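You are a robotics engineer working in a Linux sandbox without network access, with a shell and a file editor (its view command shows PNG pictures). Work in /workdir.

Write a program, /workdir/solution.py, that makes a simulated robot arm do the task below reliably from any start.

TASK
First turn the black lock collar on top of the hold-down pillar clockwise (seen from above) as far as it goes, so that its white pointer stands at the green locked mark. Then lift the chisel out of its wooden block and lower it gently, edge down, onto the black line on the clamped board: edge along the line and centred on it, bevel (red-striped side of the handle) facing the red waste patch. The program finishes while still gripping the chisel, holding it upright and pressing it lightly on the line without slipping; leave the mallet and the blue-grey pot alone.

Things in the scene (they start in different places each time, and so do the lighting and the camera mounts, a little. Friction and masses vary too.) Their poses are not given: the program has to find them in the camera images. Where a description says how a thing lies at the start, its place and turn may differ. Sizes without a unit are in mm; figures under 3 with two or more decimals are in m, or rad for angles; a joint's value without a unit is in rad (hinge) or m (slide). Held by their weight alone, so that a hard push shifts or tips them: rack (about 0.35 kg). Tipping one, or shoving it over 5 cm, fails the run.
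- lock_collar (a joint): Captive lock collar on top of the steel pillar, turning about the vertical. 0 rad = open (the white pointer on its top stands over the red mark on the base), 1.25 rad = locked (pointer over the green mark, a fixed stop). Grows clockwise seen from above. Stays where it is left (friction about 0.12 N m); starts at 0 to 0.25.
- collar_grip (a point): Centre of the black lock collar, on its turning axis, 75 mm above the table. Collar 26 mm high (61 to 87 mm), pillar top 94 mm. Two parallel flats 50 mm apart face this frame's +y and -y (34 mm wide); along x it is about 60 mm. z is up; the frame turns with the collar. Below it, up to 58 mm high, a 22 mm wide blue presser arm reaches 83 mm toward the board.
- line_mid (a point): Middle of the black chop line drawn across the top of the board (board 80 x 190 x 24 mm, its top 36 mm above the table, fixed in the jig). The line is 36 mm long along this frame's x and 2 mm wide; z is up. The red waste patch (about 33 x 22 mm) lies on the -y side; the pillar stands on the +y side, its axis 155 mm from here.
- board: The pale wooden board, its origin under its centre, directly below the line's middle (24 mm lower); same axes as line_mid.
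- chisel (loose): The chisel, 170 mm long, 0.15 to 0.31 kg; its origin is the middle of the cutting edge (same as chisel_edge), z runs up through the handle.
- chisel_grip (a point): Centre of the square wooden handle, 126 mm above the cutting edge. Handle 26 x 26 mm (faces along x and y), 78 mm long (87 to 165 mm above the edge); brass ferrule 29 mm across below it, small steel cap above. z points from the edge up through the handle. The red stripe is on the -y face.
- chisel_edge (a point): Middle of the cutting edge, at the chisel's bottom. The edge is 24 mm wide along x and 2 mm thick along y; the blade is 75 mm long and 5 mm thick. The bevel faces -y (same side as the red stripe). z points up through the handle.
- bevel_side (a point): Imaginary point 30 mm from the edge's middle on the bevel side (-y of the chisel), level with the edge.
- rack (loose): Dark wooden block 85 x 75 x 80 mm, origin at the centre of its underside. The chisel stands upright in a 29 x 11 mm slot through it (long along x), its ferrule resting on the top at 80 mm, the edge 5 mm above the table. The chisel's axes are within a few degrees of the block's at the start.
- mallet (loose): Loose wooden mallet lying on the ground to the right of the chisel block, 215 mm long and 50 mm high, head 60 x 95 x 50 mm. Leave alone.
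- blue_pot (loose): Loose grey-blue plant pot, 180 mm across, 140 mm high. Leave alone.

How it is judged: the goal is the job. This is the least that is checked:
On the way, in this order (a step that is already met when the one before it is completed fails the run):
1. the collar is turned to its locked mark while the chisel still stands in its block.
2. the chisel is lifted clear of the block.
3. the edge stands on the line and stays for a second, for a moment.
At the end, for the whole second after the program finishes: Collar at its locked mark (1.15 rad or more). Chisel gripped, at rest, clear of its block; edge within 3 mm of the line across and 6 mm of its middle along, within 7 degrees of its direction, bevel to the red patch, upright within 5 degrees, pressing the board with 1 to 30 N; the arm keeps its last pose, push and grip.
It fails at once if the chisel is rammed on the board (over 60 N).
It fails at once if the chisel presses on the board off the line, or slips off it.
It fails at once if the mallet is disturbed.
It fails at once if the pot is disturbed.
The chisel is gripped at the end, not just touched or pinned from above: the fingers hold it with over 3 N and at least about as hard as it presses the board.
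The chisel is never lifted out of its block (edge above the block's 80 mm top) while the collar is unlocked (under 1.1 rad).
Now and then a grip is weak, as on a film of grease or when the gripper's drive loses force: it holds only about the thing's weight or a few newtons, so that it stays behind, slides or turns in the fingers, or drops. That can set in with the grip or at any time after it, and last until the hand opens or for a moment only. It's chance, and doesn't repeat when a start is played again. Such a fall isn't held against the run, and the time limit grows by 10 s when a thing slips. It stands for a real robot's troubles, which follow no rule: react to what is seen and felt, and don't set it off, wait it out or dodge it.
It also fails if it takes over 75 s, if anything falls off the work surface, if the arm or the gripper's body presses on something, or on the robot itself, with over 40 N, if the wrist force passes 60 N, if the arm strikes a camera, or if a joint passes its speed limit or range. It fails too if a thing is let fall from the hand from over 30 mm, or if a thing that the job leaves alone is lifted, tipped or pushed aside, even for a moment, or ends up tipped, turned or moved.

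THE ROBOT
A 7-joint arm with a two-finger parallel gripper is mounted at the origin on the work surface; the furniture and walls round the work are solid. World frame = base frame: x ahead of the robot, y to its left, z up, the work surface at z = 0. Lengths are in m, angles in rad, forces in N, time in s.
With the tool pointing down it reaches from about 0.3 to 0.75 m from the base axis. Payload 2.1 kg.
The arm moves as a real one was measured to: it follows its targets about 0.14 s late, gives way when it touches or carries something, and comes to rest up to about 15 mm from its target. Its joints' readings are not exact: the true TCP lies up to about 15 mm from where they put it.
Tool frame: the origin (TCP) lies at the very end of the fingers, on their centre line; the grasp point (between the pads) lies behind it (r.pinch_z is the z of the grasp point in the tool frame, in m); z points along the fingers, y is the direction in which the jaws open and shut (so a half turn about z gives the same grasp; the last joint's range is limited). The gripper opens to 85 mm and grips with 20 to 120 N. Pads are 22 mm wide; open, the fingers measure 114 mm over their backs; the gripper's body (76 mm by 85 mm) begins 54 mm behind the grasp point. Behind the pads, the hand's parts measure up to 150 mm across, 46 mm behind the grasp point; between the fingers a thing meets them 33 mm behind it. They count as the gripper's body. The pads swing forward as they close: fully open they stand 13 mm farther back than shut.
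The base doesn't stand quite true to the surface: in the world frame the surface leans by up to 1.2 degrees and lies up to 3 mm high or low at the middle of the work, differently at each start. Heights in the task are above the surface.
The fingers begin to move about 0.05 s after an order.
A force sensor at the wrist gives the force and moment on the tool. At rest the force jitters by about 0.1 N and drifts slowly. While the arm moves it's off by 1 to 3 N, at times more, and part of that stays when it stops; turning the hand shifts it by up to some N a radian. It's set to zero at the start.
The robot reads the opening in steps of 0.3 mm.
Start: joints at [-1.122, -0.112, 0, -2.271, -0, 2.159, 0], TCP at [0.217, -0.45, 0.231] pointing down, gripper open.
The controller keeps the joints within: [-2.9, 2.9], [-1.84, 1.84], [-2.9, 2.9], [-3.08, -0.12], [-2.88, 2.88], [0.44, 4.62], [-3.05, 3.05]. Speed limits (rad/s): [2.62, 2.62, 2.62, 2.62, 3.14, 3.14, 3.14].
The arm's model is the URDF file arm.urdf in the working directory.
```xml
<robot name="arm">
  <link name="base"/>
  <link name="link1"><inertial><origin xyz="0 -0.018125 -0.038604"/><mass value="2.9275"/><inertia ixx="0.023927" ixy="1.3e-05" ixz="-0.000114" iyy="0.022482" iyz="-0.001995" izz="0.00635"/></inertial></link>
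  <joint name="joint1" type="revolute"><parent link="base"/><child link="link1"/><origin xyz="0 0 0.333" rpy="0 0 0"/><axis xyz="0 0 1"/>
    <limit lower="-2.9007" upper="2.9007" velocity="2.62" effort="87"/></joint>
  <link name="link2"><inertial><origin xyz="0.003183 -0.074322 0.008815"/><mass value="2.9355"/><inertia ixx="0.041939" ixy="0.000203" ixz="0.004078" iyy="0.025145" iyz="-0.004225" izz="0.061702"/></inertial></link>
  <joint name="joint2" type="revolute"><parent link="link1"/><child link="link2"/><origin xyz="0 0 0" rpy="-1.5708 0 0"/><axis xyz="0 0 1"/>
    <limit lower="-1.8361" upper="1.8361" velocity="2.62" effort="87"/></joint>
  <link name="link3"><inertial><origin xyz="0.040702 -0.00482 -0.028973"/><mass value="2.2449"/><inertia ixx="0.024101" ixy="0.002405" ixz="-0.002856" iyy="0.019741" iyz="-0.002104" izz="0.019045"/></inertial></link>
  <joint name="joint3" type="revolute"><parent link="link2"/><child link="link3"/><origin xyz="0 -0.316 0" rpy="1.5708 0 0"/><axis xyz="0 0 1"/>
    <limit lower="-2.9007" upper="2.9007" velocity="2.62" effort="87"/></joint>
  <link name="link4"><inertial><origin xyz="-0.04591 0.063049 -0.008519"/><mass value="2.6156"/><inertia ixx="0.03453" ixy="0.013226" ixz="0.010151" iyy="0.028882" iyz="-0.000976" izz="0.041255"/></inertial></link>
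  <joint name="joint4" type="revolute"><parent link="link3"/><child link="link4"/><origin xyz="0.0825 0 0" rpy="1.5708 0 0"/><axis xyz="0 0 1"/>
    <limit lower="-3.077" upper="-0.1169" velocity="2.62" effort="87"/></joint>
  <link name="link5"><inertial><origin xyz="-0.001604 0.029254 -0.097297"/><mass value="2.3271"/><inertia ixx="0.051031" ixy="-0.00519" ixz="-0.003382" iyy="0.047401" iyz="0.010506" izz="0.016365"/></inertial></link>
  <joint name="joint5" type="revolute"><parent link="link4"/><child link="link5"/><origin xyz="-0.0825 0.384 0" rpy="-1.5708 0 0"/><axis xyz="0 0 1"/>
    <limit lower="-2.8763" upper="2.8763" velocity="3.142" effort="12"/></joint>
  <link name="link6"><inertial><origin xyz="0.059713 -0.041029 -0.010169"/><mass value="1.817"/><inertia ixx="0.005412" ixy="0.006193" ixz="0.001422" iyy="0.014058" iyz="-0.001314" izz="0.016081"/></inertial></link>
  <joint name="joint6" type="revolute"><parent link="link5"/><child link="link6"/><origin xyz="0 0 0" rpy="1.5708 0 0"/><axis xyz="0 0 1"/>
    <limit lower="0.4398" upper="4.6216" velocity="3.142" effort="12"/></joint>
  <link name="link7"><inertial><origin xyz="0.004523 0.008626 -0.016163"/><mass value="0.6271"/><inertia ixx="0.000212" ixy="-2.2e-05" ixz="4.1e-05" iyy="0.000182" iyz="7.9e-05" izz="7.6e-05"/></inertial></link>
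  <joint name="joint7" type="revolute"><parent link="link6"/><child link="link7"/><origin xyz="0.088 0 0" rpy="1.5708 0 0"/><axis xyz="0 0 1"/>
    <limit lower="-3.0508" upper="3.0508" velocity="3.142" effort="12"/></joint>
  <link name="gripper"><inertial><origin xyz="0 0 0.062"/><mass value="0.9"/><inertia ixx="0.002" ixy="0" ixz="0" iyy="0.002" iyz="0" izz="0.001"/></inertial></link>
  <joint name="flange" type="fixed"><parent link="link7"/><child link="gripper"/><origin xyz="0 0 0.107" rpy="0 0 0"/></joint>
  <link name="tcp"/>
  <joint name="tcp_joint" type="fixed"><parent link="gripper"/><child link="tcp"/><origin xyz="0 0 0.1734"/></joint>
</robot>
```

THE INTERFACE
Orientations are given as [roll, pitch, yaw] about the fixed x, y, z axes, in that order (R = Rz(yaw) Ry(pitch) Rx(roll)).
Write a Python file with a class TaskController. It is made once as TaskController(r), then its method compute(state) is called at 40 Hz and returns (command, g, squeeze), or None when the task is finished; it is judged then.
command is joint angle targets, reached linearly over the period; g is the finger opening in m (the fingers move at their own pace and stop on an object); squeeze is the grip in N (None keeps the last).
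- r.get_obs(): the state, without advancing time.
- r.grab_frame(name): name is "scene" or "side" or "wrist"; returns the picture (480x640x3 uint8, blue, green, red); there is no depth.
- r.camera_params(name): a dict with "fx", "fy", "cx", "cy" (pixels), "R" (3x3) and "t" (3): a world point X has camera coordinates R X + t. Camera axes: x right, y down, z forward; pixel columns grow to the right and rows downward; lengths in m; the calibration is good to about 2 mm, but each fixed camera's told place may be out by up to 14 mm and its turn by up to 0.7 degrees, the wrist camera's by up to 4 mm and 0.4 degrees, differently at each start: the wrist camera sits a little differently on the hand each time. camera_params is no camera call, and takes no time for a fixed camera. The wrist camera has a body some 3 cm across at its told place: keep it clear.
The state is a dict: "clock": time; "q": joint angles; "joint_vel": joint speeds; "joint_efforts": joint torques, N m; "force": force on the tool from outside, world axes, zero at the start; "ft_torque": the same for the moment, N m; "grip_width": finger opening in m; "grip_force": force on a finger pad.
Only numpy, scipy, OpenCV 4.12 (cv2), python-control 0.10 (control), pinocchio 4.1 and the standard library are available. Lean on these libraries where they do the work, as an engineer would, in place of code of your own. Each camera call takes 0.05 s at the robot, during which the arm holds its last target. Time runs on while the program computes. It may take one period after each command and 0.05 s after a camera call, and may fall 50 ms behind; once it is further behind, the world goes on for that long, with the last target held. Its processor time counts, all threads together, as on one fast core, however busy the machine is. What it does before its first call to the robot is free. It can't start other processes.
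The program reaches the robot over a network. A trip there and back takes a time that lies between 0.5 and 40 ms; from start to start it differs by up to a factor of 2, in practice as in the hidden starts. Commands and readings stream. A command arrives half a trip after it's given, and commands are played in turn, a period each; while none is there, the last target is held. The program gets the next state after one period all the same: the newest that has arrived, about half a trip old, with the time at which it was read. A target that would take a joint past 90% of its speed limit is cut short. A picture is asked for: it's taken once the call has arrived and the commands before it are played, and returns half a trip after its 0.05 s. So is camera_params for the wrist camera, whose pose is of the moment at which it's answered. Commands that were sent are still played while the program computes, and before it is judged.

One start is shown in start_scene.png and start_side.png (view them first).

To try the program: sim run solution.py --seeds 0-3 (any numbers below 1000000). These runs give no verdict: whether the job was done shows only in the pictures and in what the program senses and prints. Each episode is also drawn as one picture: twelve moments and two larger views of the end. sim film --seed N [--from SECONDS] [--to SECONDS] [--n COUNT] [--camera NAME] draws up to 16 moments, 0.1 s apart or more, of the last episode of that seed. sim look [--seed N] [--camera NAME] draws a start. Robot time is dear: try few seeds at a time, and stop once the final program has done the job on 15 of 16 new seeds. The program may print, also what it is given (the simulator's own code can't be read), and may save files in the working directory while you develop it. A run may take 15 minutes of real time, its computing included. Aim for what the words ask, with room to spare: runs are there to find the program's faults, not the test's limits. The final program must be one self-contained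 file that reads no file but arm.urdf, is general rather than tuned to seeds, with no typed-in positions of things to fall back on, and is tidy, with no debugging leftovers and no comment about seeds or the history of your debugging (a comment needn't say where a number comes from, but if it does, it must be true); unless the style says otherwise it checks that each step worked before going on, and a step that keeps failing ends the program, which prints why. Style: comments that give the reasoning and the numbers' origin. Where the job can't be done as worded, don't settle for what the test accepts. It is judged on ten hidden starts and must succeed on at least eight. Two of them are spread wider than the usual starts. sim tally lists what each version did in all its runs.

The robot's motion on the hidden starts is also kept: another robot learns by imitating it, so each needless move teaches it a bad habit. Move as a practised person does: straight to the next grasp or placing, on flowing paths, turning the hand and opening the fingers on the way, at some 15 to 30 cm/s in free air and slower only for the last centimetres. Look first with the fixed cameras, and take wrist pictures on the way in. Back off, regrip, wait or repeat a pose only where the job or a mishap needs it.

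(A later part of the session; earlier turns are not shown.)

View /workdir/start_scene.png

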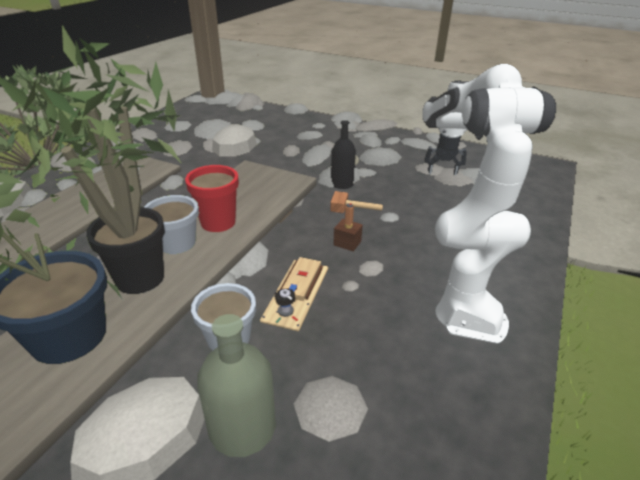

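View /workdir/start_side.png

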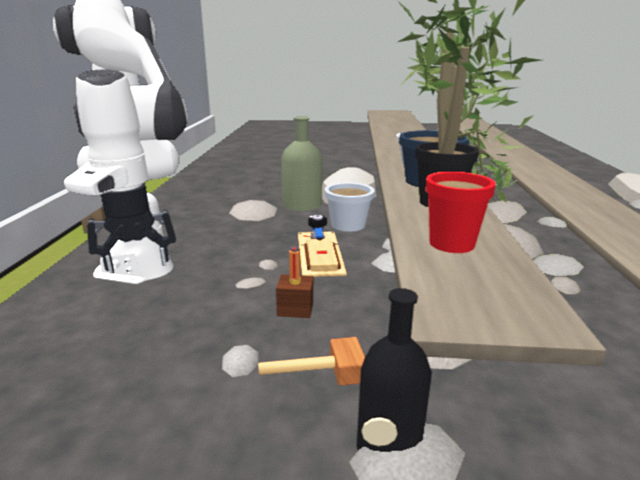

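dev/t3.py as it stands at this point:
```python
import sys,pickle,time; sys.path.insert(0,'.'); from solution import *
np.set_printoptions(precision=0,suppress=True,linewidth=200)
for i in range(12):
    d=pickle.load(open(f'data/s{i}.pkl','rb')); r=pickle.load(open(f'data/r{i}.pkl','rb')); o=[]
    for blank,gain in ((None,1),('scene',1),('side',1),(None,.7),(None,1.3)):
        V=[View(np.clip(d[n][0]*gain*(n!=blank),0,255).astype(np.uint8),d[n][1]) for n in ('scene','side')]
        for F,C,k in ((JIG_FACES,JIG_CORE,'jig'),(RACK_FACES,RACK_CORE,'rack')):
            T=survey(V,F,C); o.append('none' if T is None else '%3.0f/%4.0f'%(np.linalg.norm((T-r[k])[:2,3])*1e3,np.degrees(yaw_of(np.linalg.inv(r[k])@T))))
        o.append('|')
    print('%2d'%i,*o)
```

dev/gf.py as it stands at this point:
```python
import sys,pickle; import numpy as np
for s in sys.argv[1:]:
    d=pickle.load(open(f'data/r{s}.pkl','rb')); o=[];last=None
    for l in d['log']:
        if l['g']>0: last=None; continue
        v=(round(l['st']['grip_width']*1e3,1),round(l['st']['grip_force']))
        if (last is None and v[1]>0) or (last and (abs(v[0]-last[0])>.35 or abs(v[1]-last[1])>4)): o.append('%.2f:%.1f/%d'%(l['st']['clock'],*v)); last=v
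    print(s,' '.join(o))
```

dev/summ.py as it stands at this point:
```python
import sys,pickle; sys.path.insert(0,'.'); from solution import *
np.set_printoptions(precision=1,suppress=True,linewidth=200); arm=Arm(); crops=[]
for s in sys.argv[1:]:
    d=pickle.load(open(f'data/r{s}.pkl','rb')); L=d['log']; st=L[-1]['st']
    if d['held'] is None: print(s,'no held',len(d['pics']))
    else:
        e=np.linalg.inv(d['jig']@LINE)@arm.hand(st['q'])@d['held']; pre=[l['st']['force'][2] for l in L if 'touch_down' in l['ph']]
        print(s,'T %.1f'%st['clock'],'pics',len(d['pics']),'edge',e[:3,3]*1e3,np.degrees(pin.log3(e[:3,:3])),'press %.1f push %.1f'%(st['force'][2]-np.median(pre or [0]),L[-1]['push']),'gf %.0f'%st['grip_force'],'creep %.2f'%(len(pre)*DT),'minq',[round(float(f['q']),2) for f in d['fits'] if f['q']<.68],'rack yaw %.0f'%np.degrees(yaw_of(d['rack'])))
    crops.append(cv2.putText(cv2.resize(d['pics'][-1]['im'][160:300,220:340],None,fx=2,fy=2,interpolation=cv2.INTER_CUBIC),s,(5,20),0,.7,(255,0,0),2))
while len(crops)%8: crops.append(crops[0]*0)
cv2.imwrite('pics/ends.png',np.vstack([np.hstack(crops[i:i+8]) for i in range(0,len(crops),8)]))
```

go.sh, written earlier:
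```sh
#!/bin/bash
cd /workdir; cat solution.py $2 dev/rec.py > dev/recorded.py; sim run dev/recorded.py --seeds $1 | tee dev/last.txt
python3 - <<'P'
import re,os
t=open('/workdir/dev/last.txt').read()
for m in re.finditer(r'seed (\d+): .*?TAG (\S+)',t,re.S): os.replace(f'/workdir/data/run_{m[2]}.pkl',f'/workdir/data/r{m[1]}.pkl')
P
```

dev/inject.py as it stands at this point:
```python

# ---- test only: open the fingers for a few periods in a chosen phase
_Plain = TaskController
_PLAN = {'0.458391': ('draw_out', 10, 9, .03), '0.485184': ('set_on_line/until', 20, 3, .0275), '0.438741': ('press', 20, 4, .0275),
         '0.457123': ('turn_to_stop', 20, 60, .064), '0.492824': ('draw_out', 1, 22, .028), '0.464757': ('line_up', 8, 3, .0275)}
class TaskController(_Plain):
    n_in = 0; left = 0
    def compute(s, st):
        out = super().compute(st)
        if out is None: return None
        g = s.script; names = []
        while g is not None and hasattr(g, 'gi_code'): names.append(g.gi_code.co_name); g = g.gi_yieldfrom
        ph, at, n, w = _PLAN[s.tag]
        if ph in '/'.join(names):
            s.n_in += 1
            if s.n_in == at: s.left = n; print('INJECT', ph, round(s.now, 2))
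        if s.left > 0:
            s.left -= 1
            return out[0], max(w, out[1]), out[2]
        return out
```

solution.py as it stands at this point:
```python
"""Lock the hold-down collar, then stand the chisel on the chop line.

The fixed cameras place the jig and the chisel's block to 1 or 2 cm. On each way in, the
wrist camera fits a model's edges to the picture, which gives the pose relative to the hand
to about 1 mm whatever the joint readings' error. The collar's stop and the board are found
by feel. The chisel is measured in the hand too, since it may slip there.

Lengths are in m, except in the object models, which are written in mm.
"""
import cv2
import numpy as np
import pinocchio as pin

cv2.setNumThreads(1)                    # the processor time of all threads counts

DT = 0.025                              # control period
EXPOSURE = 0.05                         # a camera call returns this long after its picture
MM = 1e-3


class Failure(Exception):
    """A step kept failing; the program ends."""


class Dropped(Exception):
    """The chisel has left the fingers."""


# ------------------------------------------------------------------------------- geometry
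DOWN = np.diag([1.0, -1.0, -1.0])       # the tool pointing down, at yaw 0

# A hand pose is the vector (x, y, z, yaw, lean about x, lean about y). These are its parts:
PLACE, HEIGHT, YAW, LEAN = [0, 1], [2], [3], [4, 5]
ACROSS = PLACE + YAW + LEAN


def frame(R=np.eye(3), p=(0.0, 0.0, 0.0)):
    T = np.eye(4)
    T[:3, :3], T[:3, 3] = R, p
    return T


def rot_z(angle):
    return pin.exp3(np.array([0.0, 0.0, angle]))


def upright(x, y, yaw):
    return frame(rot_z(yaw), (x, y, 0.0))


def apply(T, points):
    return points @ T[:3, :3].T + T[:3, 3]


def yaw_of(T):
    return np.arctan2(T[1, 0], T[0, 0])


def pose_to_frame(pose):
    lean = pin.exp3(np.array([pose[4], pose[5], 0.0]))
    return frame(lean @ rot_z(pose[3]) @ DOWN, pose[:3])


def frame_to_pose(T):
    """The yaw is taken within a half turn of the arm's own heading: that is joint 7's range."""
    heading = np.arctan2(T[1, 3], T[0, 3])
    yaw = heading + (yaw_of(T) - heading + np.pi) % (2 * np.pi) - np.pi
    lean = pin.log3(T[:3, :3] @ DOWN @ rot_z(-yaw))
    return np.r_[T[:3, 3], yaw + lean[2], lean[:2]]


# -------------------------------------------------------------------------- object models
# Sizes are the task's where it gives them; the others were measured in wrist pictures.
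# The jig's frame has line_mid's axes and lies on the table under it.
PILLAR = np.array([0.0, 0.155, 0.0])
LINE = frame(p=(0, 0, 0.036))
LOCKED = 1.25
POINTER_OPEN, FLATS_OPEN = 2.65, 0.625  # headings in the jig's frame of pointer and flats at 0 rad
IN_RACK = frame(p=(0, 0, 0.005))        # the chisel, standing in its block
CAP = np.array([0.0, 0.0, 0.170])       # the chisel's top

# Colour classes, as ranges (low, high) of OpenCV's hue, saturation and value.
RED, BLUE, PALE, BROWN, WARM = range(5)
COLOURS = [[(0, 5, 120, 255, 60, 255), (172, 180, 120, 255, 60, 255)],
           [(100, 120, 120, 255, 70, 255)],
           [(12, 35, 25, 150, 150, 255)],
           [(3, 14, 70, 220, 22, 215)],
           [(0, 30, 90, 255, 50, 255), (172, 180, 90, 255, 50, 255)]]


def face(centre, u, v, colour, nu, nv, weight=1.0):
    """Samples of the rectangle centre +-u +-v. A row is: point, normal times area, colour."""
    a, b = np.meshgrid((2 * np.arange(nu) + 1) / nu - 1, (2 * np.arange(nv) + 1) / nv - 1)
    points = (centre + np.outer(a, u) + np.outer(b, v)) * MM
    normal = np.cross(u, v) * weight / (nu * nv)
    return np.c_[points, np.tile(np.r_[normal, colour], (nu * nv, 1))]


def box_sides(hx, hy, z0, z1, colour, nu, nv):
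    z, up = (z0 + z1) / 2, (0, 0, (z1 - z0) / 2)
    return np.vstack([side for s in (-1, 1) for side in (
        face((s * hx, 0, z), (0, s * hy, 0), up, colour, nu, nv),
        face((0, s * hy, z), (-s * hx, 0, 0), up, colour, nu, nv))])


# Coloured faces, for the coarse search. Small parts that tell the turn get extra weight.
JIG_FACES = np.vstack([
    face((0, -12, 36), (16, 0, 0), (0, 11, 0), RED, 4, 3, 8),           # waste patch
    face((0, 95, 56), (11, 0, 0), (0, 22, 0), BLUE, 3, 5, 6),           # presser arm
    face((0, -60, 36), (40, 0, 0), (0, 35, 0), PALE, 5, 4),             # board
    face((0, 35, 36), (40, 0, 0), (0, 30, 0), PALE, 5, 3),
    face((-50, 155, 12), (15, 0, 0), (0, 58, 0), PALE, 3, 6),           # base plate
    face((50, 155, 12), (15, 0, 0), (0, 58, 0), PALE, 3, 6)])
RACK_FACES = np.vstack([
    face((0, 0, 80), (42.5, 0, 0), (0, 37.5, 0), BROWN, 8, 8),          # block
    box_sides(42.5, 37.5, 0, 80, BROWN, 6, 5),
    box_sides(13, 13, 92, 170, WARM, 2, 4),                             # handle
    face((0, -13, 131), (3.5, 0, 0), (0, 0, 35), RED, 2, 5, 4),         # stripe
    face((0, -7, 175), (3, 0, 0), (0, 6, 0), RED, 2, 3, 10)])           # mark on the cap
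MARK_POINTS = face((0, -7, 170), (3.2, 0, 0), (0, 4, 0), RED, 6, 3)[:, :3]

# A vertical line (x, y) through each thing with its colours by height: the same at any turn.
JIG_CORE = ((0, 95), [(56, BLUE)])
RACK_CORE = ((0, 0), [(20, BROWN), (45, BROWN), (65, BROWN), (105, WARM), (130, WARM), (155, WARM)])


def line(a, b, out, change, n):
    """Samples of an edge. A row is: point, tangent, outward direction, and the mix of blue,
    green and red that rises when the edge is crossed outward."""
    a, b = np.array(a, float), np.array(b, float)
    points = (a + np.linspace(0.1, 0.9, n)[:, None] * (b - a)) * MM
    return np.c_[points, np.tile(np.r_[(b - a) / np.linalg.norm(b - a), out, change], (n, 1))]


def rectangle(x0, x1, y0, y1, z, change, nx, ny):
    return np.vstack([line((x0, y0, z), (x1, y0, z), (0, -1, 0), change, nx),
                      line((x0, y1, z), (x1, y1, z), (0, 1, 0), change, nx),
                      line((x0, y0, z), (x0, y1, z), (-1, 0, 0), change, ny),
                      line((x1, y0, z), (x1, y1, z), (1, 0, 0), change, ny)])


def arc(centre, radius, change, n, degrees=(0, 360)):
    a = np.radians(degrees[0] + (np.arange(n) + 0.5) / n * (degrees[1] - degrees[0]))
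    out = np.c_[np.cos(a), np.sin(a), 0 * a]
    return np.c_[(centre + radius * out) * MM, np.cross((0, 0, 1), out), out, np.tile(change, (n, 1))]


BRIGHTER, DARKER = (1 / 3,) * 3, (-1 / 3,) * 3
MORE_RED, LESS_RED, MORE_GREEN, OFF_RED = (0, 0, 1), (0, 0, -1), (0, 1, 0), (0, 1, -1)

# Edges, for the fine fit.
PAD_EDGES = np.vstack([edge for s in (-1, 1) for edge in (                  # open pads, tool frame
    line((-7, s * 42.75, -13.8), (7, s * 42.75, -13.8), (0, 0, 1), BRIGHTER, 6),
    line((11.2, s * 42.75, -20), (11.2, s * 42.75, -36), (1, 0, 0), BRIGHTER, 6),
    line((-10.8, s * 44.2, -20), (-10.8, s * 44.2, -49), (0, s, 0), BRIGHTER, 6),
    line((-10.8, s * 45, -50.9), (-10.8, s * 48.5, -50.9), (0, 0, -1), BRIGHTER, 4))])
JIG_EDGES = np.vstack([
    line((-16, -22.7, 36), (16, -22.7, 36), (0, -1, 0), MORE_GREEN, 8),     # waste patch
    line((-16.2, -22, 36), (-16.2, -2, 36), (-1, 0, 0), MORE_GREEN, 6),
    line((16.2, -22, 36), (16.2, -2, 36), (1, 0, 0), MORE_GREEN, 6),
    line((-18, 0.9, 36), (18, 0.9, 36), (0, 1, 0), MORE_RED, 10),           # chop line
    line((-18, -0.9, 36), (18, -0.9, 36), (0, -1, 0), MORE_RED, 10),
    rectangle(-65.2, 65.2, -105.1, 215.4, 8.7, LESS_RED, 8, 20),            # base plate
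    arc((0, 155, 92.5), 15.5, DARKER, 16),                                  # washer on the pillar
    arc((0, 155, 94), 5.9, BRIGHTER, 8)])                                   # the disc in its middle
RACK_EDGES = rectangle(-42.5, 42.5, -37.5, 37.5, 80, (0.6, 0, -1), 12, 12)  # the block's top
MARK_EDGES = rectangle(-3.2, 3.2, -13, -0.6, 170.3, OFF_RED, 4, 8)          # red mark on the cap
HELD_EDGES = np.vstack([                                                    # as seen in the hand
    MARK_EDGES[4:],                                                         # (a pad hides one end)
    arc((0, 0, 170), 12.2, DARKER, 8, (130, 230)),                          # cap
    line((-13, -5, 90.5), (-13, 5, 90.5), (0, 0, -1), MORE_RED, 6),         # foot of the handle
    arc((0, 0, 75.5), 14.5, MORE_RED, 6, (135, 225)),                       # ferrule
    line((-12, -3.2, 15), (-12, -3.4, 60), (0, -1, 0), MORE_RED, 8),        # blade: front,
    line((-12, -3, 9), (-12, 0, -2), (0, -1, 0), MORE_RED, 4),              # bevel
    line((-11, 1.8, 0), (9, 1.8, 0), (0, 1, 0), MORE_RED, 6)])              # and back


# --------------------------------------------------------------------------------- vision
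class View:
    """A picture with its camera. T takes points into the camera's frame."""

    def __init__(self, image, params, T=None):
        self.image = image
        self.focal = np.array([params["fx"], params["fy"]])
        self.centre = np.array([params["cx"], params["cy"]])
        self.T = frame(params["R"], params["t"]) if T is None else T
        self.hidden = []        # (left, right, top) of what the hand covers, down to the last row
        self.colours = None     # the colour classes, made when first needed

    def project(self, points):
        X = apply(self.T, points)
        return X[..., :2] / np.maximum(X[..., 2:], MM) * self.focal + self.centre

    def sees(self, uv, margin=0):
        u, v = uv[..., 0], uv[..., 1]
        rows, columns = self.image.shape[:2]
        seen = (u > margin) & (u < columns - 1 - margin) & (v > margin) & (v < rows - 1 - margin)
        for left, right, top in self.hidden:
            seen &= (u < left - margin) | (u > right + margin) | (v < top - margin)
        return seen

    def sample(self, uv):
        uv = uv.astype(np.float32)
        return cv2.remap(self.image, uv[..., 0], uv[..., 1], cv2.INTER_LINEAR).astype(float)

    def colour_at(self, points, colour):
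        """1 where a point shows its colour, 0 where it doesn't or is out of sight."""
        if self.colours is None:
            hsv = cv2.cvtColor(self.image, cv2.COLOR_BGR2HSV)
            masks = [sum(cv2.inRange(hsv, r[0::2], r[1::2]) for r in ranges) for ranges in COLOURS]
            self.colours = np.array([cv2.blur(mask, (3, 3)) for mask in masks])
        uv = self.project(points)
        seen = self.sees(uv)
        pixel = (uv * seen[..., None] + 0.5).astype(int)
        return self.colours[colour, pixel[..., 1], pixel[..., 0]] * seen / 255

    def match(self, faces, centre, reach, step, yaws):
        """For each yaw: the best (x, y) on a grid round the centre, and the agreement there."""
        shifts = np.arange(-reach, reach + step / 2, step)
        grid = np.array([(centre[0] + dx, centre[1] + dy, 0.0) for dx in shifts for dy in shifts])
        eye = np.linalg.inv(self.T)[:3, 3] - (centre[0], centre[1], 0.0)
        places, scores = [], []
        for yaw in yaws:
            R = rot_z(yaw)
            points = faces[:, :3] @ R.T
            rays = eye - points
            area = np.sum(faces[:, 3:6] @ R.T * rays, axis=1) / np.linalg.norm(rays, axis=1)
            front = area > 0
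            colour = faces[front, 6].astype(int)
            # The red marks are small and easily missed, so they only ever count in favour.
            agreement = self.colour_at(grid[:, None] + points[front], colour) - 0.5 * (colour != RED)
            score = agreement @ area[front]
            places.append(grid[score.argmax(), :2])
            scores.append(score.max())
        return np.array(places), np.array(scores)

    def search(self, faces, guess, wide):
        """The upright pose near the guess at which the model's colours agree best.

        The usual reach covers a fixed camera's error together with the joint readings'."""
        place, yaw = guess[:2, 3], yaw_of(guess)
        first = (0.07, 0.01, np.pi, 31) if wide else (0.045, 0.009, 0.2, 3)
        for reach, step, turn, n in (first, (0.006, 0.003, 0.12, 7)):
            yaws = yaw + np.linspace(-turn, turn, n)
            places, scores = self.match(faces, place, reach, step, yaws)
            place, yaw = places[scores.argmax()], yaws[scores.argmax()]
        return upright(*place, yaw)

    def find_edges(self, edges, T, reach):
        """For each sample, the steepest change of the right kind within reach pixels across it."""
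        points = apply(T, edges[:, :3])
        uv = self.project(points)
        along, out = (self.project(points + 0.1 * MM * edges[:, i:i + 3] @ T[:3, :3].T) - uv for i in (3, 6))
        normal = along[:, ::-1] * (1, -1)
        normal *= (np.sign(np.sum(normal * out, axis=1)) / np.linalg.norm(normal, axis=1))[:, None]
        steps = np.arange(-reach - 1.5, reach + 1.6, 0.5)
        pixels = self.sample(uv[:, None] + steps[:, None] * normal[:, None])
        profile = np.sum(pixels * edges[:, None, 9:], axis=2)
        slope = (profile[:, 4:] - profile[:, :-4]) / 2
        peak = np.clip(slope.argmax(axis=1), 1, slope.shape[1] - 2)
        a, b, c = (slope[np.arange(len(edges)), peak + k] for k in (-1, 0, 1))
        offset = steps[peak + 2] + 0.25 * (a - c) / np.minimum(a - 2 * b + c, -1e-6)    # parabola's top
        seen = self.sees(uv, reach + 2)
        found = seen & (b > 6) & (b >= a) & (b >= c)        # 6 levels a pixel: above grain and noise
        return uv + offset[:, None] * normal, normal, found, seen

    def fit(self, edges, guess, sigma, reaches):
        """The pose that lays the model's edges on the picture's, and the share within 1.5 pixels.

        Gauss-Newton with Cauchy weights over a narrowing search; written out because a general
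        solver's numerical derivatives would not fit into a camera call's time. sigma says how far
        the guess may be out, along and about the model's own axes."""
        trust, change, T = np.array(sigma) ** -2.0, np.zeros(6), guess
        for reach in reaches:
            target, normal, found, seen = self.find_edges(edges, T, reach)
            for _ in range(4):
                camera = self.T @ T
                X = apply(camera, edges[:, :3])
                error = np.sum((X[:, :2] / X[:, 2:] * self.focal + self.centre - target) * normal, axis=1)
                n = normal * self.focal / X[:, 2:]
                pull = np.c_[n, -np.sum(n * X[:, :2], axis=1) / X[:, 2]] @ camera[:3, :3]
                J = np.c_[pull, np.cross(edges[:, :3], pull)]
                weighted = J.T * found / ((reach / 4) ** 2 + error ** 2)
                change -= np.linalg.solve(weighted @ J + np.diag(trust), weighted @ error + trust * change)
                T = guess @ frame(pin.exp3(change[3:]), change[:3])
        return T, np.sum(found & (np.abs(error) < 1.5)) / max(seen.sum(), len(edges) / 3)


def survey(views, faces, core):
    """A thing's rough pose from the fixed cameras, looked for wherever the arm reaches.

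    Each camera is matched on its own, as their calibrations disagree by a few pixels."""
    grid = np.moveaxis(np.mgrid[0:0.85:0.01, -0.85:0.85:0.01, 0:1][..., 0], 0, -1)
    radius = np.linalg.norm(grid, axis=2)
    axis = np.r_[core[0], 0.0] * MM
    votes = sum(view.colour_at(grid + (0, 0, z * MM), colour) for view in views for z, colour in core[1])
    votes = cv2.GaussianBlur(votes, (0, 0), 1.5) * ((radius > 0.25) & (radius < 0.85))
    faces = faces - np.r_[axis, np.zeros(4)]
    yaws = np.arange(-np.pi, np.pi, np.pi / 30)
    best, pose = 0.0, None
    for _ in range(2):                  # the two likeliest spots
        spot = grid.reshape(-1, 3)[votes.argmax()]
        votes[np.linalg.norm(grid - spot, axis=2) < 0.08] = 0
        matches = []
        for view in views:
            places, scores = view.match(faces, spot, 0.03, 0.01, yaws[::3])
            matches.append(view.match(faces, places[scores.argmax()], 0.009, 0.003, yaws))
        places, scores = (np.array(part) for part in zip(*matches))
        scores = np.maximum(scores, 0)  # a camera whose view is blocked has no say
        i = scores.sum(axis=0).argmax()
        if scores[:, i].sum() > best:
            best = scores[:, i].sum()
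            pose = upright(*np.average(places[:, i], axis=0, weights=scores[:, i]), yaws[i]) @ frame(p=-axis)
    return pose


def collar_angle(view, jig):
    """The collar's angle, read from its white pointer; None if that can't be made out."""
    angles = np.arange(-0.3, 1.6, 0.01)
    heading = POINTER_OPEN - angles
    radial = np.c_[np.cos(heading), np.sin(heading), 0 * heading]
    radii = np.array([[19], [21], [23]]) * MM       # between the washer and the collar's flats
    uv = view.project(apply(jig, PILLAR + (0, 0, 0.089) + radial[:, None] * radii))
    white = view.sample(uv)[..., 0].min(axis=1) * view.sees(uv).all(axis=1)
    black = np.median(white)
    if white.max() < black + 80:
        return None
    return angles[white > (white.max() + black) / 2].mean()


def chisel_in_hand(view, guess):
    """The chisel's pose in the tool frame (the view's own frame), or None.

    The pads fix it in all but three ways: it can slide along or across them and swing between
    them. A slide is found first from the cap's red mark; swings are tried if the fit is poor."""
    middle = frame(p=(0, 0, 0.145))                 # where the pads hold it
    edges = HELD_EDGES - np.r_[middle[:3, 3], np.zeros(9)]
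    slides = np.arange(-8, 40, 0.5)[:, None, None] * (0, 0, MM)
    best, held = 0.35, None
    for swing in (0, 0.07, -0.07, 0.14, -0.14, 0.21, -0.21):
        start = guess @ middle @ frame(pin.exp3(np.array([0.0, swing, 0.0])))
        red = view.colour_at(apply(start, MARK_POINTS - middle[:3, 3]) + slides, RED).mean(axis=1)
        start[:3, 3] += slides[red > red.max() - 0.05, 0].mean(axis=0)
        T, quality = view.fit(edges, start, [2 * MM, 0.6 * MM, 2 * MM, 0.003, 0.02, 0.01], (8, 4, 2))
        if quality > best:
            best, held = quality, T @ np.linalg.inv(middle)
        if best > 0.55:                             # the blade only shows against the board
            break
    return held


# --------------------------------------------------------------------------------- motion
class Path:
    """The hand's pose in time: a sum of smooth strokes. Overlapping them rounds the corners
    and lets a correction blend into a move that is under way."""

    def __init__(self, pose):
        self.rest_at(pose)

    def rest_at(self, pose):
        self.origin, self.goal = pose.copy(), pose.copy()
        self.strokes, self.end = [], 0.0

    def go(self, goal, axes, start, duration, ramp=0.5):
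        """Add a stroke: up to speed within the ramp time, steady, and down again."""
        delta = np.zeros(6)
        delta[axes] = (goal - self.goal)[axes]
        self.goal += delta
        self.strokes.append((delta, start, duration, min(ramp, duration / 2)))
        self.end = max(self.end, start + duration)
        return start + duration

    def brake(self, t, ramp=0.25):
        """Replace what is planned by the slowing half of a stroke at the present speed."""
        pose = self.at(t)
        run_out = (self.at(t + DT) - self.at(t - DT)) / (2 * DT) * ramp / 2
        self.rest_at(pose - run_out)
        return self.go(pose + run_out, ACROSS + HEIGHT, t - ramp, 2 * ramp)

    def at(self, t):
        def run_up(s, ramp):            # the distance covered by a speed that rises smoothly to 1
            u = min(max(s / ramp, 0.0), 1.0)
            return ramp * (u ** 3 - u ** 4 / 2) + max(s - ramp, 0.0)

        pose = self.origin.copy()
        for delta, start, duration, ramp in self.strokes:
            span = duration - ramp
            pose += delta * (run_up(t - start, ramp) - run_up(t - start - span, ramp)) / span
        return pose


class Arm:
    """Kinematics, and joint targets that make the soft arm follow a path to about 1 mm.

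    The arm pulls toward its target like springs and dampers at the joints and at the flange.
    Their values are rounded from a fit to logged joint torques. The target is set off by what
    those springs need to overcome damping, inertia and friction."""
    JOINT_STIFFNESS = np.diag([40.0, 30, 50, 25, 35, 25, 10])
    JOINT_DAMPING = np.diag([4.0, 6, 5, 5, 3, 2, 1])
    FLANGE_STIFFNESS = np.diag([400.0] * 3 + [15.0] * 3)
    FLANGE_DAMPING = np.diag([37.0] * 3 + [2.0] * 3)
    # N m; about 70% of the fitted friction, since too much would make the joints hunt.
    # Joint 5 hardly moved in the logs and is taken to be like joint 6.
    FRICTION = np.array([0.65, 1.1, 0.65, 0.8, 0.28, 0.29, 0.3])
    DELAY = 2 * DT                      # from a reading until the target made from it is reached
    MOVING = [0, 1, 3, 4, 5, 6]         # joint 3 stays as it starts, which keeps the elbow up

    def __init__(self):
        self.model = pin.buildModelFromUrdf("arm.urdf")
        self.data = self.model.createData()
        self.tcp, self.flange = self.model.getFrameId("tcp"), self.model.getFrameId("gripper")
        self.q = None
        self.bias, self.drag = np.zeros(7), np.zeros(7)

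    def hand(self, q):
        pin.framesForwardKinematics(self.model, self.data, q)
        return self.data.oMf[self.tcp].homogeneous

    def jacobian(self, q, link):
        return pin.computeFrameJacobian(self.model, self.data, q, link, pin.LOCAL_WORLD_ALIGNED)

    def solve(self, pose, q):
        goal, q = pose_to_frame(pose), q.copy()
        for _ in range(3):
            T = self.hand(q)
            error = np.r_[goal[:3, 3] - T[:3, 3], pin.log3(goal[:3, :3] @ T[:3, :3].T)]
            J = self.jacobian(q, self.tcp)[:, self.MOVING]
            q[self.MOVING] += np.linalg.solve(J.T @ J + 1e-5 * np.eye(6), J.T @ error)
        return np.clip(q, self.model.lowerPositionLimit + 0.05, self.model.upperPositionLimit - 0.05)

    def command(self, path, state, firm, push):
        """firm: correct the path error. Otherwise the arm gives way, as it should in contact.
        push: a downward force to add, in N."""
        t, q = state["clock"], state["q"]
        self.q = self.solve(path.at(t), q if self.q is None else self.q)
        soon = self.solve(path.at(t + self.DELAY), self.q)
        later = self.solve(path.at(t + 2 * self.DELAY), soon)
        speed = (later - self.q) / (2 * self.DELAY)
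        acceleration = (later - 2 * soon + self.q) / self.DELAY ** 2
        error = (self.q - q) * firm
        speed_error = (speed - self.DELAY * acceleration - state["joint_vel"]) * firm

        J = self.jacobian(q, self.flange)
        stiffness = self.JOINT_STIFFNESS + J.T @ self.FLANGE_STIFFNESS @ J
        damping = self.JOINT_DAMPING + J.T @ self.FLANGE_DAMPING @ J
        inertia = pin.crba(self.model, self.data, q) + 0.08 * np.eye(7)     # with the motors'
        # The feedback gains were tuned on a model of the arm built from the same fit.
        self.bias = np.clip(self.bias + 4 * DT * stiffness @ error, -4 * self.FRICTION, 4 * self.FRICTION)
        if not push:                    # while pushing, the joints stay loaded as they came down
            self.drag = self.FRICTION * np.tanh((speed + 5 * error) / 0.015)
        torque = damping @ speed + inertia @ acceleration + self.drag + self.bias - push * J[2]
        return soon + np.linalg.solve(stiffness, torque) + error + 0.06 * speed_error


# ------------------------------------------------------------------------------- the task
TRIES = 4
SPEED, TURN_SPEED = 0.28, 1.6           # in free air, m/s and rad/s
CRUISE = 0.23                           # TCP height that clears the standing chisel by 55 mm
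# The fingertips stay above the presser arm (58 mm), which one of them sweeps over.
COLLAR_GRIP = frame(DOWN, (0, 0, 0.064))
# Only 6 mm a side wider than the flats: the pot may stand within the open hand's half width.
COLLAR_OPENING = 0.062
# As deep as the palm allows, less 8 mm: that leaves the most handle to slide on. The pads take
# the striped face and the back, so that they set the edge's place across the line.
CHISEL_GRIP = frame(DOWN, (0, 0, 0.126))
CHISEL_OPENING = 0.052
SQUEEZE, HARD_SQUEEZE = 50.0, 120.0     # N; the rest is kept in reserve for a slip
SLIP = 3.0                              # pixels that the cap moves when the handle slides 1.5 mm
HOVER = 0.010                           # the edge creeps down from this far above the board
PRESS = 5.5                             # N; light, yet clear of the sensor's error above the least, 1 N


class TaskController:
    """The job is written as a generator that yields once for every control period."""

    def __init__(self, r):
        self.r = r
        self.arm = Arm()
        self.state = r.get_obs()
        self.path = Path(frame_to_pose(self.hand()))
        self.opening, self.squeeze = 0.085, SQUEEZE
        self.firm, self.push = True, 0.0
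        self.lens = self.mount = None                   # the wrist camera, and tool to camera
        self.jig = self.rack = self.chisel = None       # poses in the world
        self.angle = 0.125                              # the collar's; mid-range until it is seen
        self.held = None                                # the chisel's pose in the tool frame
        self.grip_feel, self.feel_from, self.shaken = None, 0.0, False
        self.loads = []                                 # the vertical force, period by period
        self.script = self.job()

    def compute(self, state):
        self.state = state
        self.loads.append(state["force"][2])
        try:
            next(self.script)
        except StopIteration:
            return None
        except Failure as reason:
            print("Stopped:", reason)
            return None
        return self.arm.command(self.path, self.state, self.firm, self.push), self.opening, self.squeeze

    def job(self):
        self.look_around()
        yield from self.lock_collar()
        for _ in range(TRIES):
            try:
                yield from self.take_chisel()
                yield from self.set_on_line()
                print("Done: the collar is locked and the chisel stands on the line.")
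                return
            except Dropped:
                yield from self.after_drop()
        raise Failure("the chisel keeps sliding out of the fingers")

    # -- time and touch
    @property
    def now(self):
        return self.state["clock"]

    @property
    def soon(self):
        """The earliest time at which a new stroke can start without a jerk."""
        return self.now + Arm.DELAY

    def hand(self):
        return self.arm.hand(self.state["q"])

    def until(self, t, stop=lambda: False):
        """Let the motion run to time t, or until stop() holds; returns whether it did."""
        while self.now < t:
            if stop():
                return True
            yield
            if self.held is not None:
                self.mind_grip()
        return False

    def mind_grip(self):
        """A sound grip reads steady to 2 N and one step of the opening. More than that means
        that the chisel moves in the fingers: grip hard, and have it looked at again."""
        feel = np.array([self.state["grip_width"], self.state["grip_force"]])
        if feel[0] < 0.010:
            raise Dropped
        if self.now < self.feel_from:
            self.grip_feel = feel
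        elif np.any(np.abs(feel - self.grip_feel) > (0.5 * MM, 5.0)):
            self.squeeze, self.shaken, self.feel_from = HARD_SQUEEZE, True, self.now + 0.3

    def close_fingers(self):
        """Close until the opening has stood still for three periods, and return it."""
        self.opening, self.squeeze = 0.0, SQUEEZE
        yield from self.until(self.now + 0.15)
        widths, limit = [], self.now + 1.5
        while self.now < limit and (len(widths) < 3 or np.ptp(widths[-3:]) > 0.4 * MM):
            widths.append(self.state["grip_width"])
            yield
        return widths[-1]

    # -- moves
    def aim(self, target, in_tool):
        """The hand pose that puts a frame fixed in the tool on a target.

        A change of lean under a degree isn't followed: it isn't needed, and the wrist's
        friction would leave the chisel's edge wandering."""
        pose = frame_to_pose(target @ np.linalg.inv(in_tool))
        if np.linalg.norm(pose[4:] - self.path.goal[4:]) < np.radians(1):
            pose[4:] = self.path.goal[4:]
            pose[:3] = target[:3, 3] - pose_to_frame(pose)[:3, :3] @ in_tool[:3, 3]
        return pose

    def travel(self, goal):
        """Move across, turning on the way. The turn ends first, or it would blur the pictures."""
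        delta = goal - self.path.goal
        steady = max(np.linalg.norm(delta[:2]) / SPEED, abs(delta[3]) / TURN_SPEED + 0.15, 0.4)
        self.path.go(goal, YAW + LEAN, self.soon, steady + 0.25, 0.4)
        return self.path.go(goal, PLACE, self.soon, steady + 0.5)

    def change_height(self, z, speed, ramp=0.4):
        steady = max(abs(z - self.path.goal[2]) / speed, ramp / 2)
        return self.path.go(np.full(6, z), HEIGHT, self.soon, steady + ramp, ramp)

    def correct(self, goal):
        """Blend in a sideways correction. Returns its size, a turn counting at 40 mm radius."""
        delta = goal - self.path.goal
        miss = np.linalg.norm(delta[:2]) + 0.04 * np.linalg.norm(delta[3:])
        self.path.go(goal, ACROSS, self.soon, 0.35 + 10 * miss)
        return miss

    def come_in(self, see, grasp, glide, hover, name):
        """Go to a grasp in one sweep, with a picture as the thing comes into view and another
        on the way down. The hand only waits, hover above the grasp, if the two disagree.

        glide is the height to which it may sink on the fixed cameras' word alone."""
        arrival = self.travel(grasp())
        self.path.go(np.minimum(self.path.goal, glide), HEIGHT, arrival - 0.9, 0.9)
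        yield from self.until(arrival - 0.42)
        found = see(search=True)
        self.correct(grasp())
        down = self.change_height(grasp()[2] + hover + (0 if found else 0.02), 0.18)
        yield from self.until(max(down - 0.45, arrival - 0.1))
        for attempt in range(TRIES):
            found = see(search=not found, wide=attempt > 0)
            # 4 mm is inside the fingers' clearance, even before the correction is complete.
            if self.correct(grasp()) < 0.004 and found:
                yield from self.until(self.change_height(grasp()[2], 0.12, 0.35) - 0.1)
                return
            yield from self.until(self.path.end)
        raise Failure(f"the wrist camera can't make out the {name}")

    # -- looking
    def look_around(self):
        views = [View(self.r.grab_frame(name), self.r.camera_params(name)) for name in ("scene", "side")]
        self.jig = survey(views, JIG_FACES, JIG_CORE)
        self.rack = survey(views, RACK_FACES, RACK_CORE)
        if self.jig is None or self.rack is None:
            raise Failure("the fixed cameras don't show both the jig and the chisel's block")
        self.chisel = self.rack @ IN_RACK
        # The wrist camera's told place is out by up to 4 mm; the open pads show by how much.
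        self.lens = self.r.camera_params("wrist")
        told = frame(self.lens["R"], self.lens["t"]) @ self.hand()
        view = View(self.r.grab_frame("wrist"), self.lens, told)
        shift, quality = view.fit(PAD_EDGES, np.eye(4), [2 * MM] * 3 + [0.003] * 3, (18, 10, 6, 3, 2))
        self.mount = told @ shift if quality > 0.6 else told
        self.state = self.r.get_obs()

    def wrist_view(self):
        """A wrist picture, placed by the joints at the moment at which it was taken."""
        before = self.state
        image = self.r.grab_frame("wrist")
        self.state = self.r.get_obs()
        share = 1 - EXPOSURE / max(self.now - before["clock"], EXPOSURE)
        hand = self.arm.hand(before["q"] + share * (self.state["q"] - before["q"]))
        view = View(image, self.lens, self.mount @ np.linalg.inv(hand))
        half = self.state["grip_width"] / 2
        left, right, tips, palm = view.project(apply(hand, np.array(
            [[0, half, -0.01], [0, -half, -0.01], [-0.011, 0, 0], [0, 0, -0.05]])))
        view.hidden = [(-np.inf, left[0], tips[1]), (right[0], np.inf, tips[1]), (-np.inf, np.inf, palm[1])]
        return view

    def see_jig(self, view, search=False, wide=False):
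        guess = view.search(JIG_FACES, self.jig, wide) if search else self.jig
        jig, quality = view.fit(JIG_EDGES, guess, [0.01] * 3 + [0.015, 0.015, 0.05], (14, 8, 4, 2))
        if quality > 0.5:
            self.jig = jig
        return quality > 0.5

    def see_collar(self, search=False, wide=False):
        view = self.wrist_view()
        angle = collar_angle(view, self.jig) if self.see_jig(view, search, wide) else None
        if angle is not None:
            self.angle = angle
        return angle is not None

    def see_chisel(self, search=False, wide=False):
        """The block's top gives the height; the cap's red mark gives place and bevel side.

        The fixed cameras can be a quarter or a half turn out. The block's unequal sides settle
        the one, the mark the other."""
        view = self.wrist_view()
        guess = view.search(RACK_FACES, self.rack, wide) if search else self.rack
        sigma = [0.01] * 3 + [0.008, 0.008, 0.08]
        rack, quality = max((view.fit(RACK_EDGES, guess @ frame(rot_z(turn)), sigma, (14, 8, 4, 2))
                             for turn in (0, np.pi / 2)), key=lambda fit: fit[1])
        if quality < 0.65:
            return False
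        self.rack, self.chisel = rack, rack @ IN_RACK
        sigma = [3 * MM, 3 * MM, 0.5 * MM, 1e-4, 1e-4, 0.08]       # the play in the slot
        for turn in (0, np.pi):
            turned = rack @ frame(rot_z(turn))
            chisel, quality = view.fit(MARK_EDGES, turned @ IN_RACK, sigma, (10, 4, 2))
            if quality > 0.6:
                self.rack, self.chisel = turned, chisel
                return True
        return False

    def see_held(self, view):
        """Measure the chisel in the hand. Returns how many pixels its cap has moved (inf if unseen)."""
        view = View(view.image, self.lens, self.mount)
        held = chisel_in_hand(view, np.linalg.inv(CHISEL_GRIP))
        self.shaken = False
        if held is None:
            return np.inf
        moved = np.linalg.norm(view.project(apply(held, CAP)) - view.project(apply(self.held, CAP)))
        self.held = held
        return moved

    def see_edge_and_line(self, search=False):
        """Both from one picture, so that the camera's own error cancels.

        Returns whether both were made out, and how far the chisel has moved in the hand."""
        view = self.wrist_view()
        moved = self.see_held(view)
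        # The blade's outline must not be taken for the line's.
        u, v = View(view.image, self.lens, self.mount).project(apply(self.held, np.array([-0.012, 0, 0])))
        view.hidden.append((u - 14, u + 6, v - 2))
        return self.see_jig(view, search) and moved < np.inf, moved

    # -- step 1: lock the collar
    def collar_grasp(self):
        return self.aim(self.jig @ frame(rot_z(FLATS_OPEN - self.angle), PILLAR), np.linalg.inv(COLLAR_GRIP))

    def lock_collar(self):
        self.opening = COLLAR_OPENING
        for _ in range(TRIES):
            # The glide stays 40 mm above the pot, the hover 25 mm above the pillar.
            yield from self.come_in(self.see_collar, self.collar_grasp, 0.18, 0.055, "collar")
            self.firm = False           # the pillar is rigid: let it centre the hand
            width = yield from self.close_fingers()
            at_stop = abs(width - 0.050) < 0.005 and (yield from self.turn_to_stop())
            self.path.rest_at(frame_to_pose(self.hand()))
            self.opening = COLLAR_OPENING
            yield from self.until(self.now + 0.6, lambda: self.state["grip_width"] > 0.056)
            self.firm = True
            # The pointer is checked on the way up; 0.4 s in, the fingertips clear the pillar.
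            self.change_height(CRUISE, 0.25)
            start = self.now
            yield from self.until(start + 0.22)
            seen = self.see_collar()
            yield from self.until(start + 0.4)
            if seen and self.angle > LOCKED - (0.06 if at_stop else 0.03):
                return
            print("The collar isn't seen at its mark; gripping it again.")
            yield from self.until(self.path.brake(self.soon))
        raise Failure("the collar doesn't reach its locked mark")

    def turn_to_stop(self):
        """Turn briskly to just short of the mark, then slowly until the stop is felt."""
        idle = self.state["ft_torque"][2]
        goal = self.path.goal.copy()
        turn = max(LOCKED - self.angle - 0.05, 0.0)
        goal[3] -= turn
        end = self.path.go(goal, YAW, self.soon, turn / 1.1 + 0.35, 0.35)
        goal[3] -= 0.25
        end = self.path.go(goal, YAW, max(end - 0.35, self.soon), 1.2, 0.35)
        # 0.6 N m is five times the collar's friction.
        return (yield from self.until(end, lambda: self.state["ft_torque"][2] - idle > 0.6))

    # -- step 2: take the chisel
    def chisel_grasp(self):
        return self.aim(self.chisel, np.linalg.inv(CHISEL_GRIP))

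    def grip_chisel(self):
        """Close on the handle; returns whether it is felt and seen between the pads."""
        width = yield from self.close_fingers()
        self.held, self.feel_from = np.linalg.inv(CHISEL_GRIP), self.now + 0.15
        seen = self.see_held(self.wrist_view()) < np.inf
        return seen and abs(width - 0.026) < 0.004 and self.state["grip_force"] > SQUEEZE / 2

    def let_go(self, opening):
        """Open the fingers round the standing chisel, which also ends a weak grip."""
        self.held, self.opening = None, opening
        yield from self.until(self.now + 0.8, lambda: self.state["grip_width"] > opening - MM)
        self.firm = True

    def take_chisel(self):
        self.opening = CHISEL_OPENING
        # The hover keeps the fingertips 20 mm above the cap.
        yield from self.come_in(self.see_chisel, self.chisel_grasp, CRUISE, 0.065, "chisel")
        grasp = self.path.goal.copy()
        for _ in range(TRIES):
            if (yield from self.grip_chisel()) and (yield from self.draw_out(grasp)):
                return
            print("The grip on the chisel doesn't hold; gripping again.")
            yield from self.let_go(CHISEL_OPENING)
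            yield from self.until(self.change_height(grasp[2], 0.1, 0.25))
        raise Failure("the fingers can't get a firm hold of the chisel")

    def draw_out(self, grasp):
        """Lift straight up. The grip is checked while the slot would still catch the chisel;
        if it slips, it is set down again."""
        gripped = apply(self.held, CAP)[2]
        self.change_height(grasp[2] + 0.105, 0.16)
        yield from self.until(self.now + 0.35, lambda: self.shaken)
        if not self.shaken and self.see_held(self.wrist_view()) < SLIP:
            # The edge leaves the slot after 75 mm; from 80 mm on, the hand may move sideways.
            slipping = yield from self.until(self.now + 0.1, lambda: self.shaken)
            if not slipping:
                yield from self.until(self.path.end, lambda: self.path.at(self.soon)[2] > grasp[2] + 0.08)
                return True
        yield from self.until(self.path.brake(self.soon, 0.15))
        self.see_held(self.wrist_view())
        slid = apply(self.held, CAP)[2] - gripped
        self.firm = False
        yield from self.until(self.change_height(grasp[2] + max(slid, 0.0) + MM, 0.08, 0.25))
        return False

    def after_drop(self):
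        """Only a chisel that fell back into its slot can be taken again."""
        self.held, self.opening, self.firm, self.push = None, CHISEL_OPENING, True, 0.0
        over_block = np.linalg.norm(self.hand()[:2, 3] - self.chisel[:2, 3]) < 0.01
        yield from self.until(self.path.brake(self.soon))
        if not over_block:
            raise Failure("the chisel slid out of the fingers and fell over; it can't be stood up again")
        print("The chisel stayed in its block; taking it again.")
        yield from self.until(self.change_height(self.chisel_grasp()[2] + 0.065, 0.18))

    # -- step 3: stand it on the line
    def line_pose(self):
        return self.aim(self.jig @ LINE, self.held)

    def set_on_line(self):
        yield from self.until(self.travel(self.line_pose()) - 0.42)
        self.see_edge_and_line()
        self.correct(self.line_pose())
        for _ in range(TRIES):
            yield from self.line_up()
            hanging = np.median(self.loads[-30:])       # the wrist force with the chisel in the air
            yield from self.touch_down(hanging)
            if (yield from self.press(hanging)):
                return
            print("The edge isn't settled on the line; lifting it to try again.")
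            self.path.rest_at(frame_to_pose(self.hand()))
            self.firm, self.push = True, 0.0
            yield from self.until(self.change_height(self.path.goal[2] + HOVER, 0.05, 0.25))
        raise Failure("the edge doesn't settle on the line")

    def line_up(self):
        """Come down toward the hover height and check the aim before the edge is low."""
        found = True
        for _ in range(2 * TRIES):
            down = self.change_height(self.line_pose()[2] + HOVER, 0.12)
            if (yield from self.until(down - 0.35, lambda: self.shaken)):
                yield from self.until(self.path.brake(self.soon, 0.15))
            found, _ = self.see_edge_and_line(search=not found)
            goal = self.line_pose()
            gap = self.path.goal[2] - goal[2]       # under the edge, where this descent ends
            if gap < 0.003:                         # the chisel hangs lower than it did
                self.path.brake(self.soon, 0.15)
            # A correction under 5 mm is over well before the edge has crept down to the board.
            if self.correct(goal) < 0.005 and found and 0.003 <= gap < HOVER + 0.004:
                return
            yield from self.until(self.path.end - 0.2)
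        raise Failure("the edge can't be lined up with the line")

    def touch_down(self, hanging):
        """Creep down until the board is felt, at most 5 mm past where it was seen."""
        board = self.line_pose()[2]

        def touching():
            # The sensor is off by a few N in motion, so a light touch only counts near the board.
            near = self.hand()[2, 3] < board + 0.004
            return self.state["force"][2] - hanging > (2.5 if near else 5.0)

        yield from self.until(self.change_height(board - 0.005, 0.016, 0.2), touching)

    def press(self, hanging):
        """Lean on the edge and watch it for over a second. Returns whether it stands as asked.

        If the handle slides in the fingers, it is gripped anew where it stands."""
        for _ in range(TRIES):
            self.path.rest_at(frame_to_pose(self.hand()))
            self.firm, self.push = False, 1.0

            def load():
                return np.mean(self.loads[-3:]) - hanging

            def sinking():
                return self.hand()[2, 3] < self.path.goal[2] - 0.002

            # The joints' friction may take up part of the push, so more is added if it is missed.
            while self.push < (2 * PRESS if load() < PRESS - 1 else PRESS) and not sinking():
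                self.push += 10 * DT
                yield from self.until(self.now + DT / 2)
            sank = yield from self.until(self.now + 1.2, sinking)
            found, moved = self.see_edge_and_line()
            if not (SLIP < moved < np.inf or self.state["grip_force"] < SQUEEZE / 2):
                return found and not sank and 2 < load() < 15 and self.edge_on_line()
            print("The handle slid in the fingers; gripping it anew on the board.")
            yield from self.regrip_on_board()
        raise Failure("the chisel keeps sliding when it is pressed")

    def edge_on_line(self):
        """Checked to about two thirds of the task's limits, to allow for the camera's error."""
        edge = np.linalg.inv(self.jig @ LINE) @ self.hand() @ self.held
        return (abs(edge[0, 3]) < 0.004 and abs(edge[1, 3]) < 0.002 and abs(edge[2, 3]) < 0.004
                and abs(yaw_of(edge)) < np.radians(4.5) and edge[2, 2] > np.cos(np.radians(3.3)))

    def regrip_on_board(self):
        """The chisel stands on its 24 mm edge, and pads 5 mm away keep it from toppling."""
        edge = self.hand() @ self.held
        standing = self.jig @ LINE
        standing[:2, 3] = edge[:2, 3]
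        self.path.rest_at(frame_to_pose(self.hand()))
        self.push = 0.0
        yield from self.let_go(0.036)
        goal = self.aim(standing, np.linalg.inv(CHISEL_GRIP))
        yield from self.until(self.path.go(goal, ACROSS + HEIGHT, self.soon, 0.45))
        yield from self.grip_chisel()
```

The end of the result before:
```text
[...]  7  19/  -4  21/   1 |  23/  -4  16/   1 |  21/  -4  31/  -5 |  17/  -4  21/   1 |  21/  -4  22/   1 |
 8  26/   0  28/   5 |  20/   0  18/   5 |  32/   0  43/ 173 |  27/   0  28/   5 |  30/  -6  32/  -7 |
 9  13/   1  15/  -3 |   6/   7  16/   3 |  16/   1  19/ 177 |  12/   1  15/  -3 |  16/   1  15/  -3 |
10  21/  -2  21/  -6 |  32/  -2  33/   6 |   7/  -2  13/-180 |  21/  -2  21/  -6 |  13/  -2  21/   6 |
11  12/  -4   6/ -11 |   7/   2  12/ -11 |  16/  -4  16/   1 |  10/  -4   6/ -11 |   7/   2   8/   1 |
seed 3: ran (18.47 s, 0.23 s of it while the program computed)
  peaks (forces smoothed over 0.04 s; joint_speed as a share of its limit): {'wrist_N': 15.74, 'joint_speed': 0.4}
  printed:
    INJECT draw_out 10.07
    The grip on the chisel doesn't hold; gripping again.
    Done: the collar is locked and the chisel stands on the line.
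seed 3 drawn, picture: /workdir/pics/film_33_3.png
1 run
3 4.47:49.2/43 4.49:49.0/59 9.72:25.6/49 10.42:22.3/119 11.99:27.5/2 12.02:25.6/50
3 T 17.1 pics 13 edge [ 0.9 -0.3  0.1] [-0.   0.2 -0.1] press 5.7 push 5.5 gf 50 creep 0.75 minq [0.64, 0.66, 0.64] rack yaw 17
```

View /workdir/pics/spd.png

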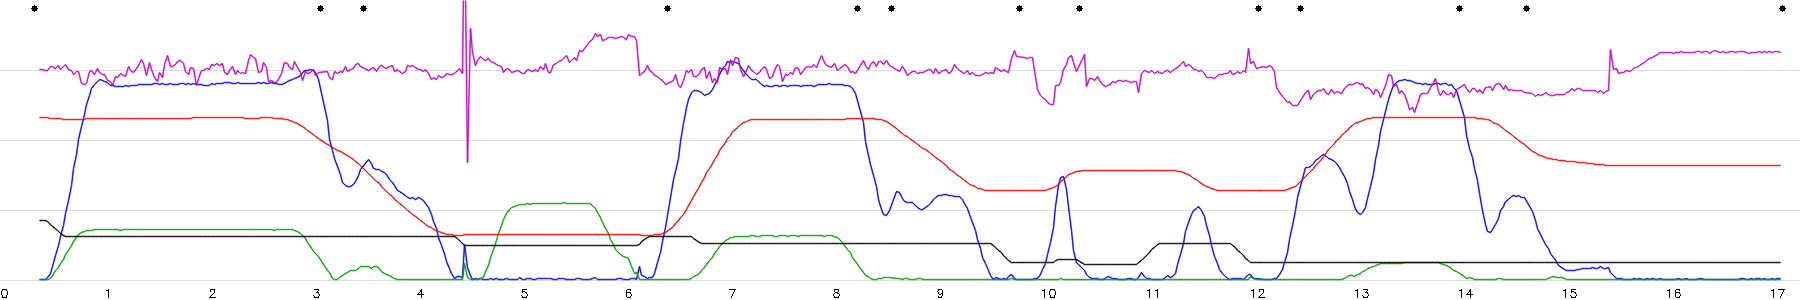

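```bash
cd /workdir; python3 - <<'E'
s=open('solution.py').read()
def rep(a,b):
    global s
    assert s.count(a)==1,(s.count(a),a); s=s.replace(a,b)
rep("        i = scores.sum(axis=0).argmax()\n","        # Of turns that look alike, take the one that asks the least of the wrist.\n        i = (scores.sum(axis=0) * (1 + 0.01 * np.cos(yaws))).argmax()\n")
rep("for turn in (0, np.pi / 2)), key","for turn in (0, -np.copysign(np.pi / 2, yaw_of(guess)))), key")
a=s.index("        over_block ="); b=s.index("    # -- step 3")
s=s[:a]+'''        yield from self.until(self.path.brake(self.soon))
        yield from self.until(self.change_height(max(CRUISE, self.path.goal[2]), 0.18))
        if not self.see_chisel(search=True):
            raise Failure("the chisel slid out of the fingers and isn't in its block; "
                          "this program can't pick it up lying")
        print("The chisel fell back into its block; taking it again.")

'''+s[b:]
open('solution.py','w').write(s)
s=open('dev/inject.py').read()
s=s.replace("('draw_out', 10, 9, .03)","('draw_out', 17, 7, .029)")
open('dev/inject.py','w').write(s)
E
OMP_NUM_THREADS=1 python3 dev/t3.py | cut -c1-70; dev/go.sh 3 dev/inject.py | grep -v TAG; python3 dev/gf.py 3; python3 dev/summ.py 3
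```

```text
 0  13/  -3  18/   4 |   4/  -3  14/   4 |  20/  -3  27/   4 |  11/  -
 1  11/   1   7/  -0 |  32/   1  17/  -0 |  14/   1  14/  -0 |  11/   
 2  22/  -6  11/   1 |  16/  -6   4/   1 |  27/   0  44/  91 |  19/   
 3  23/   1   9/   1 |  33/  -5  33/  -5 |  10/   1   3/   1 |  20/  -
 4  13/   1  15/  -9 |  11/   1  11/  -9 |  14/   1  18/  -3 |  10/   
 5   8/  -0  14/  -1 |  13/  -0  16/  -1 |  16/  -0  18/  -1 |   7/  -
 6  13/  -3  12/  -5 |  15/  -3  17/  -5 |  18/  -3  20/   1 |  13/  -
 7  19/  -4  21/   1 |  23/  -4  16/   1 |  21/  -4  31/  -5 |  17/  -
 8  26/   0  28/   5 |  20/   0  18/   5 |  32/   0  43/  -7 |  27/   
 9  13/   1  15/  -3 |   6/   7  16/   3 |  16/   1  19/  -3 |  12/   
10  21/  -2  21/  -6 |  32/  -2  33/   6 |   7/  -2  13/   0 |  21/  -
11  12/  -4   6/ -11 |   7/   2  12/ -11 |  16/  -4  16/   1 |  10/  -
seed 3: ran (20.17 s, 0.23 s of it while the program computed)
  peaks (forces smoothed over 0.04 s; joint_speed as a share of its limit): {'wrist_N': 15.74, 'joint_speed': 0.4}
  printed:
    INJECT draw_out 10.29
    The chisel fell back into its block; taking it again.
    Done: the collar is locked and the chisel stands on the line.
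seed 3 drawn, picture: /workdir/pics/film_34_3.png
1 run
3 4.47:49.2/43 4.49:49.0/59 9.72:25.6/49 13.69:27.5/1 13.72:25.6/49
3 T 18.8 pics 16 edge [ 1.1 -0.5  0.3] [-0.3  0.1 -0.5] press 6.0 push 5.5 gf 50 creep 0.75 minq [0.64, 0.64, 0.48, 0.64, 0.64] rack yaw 17
```

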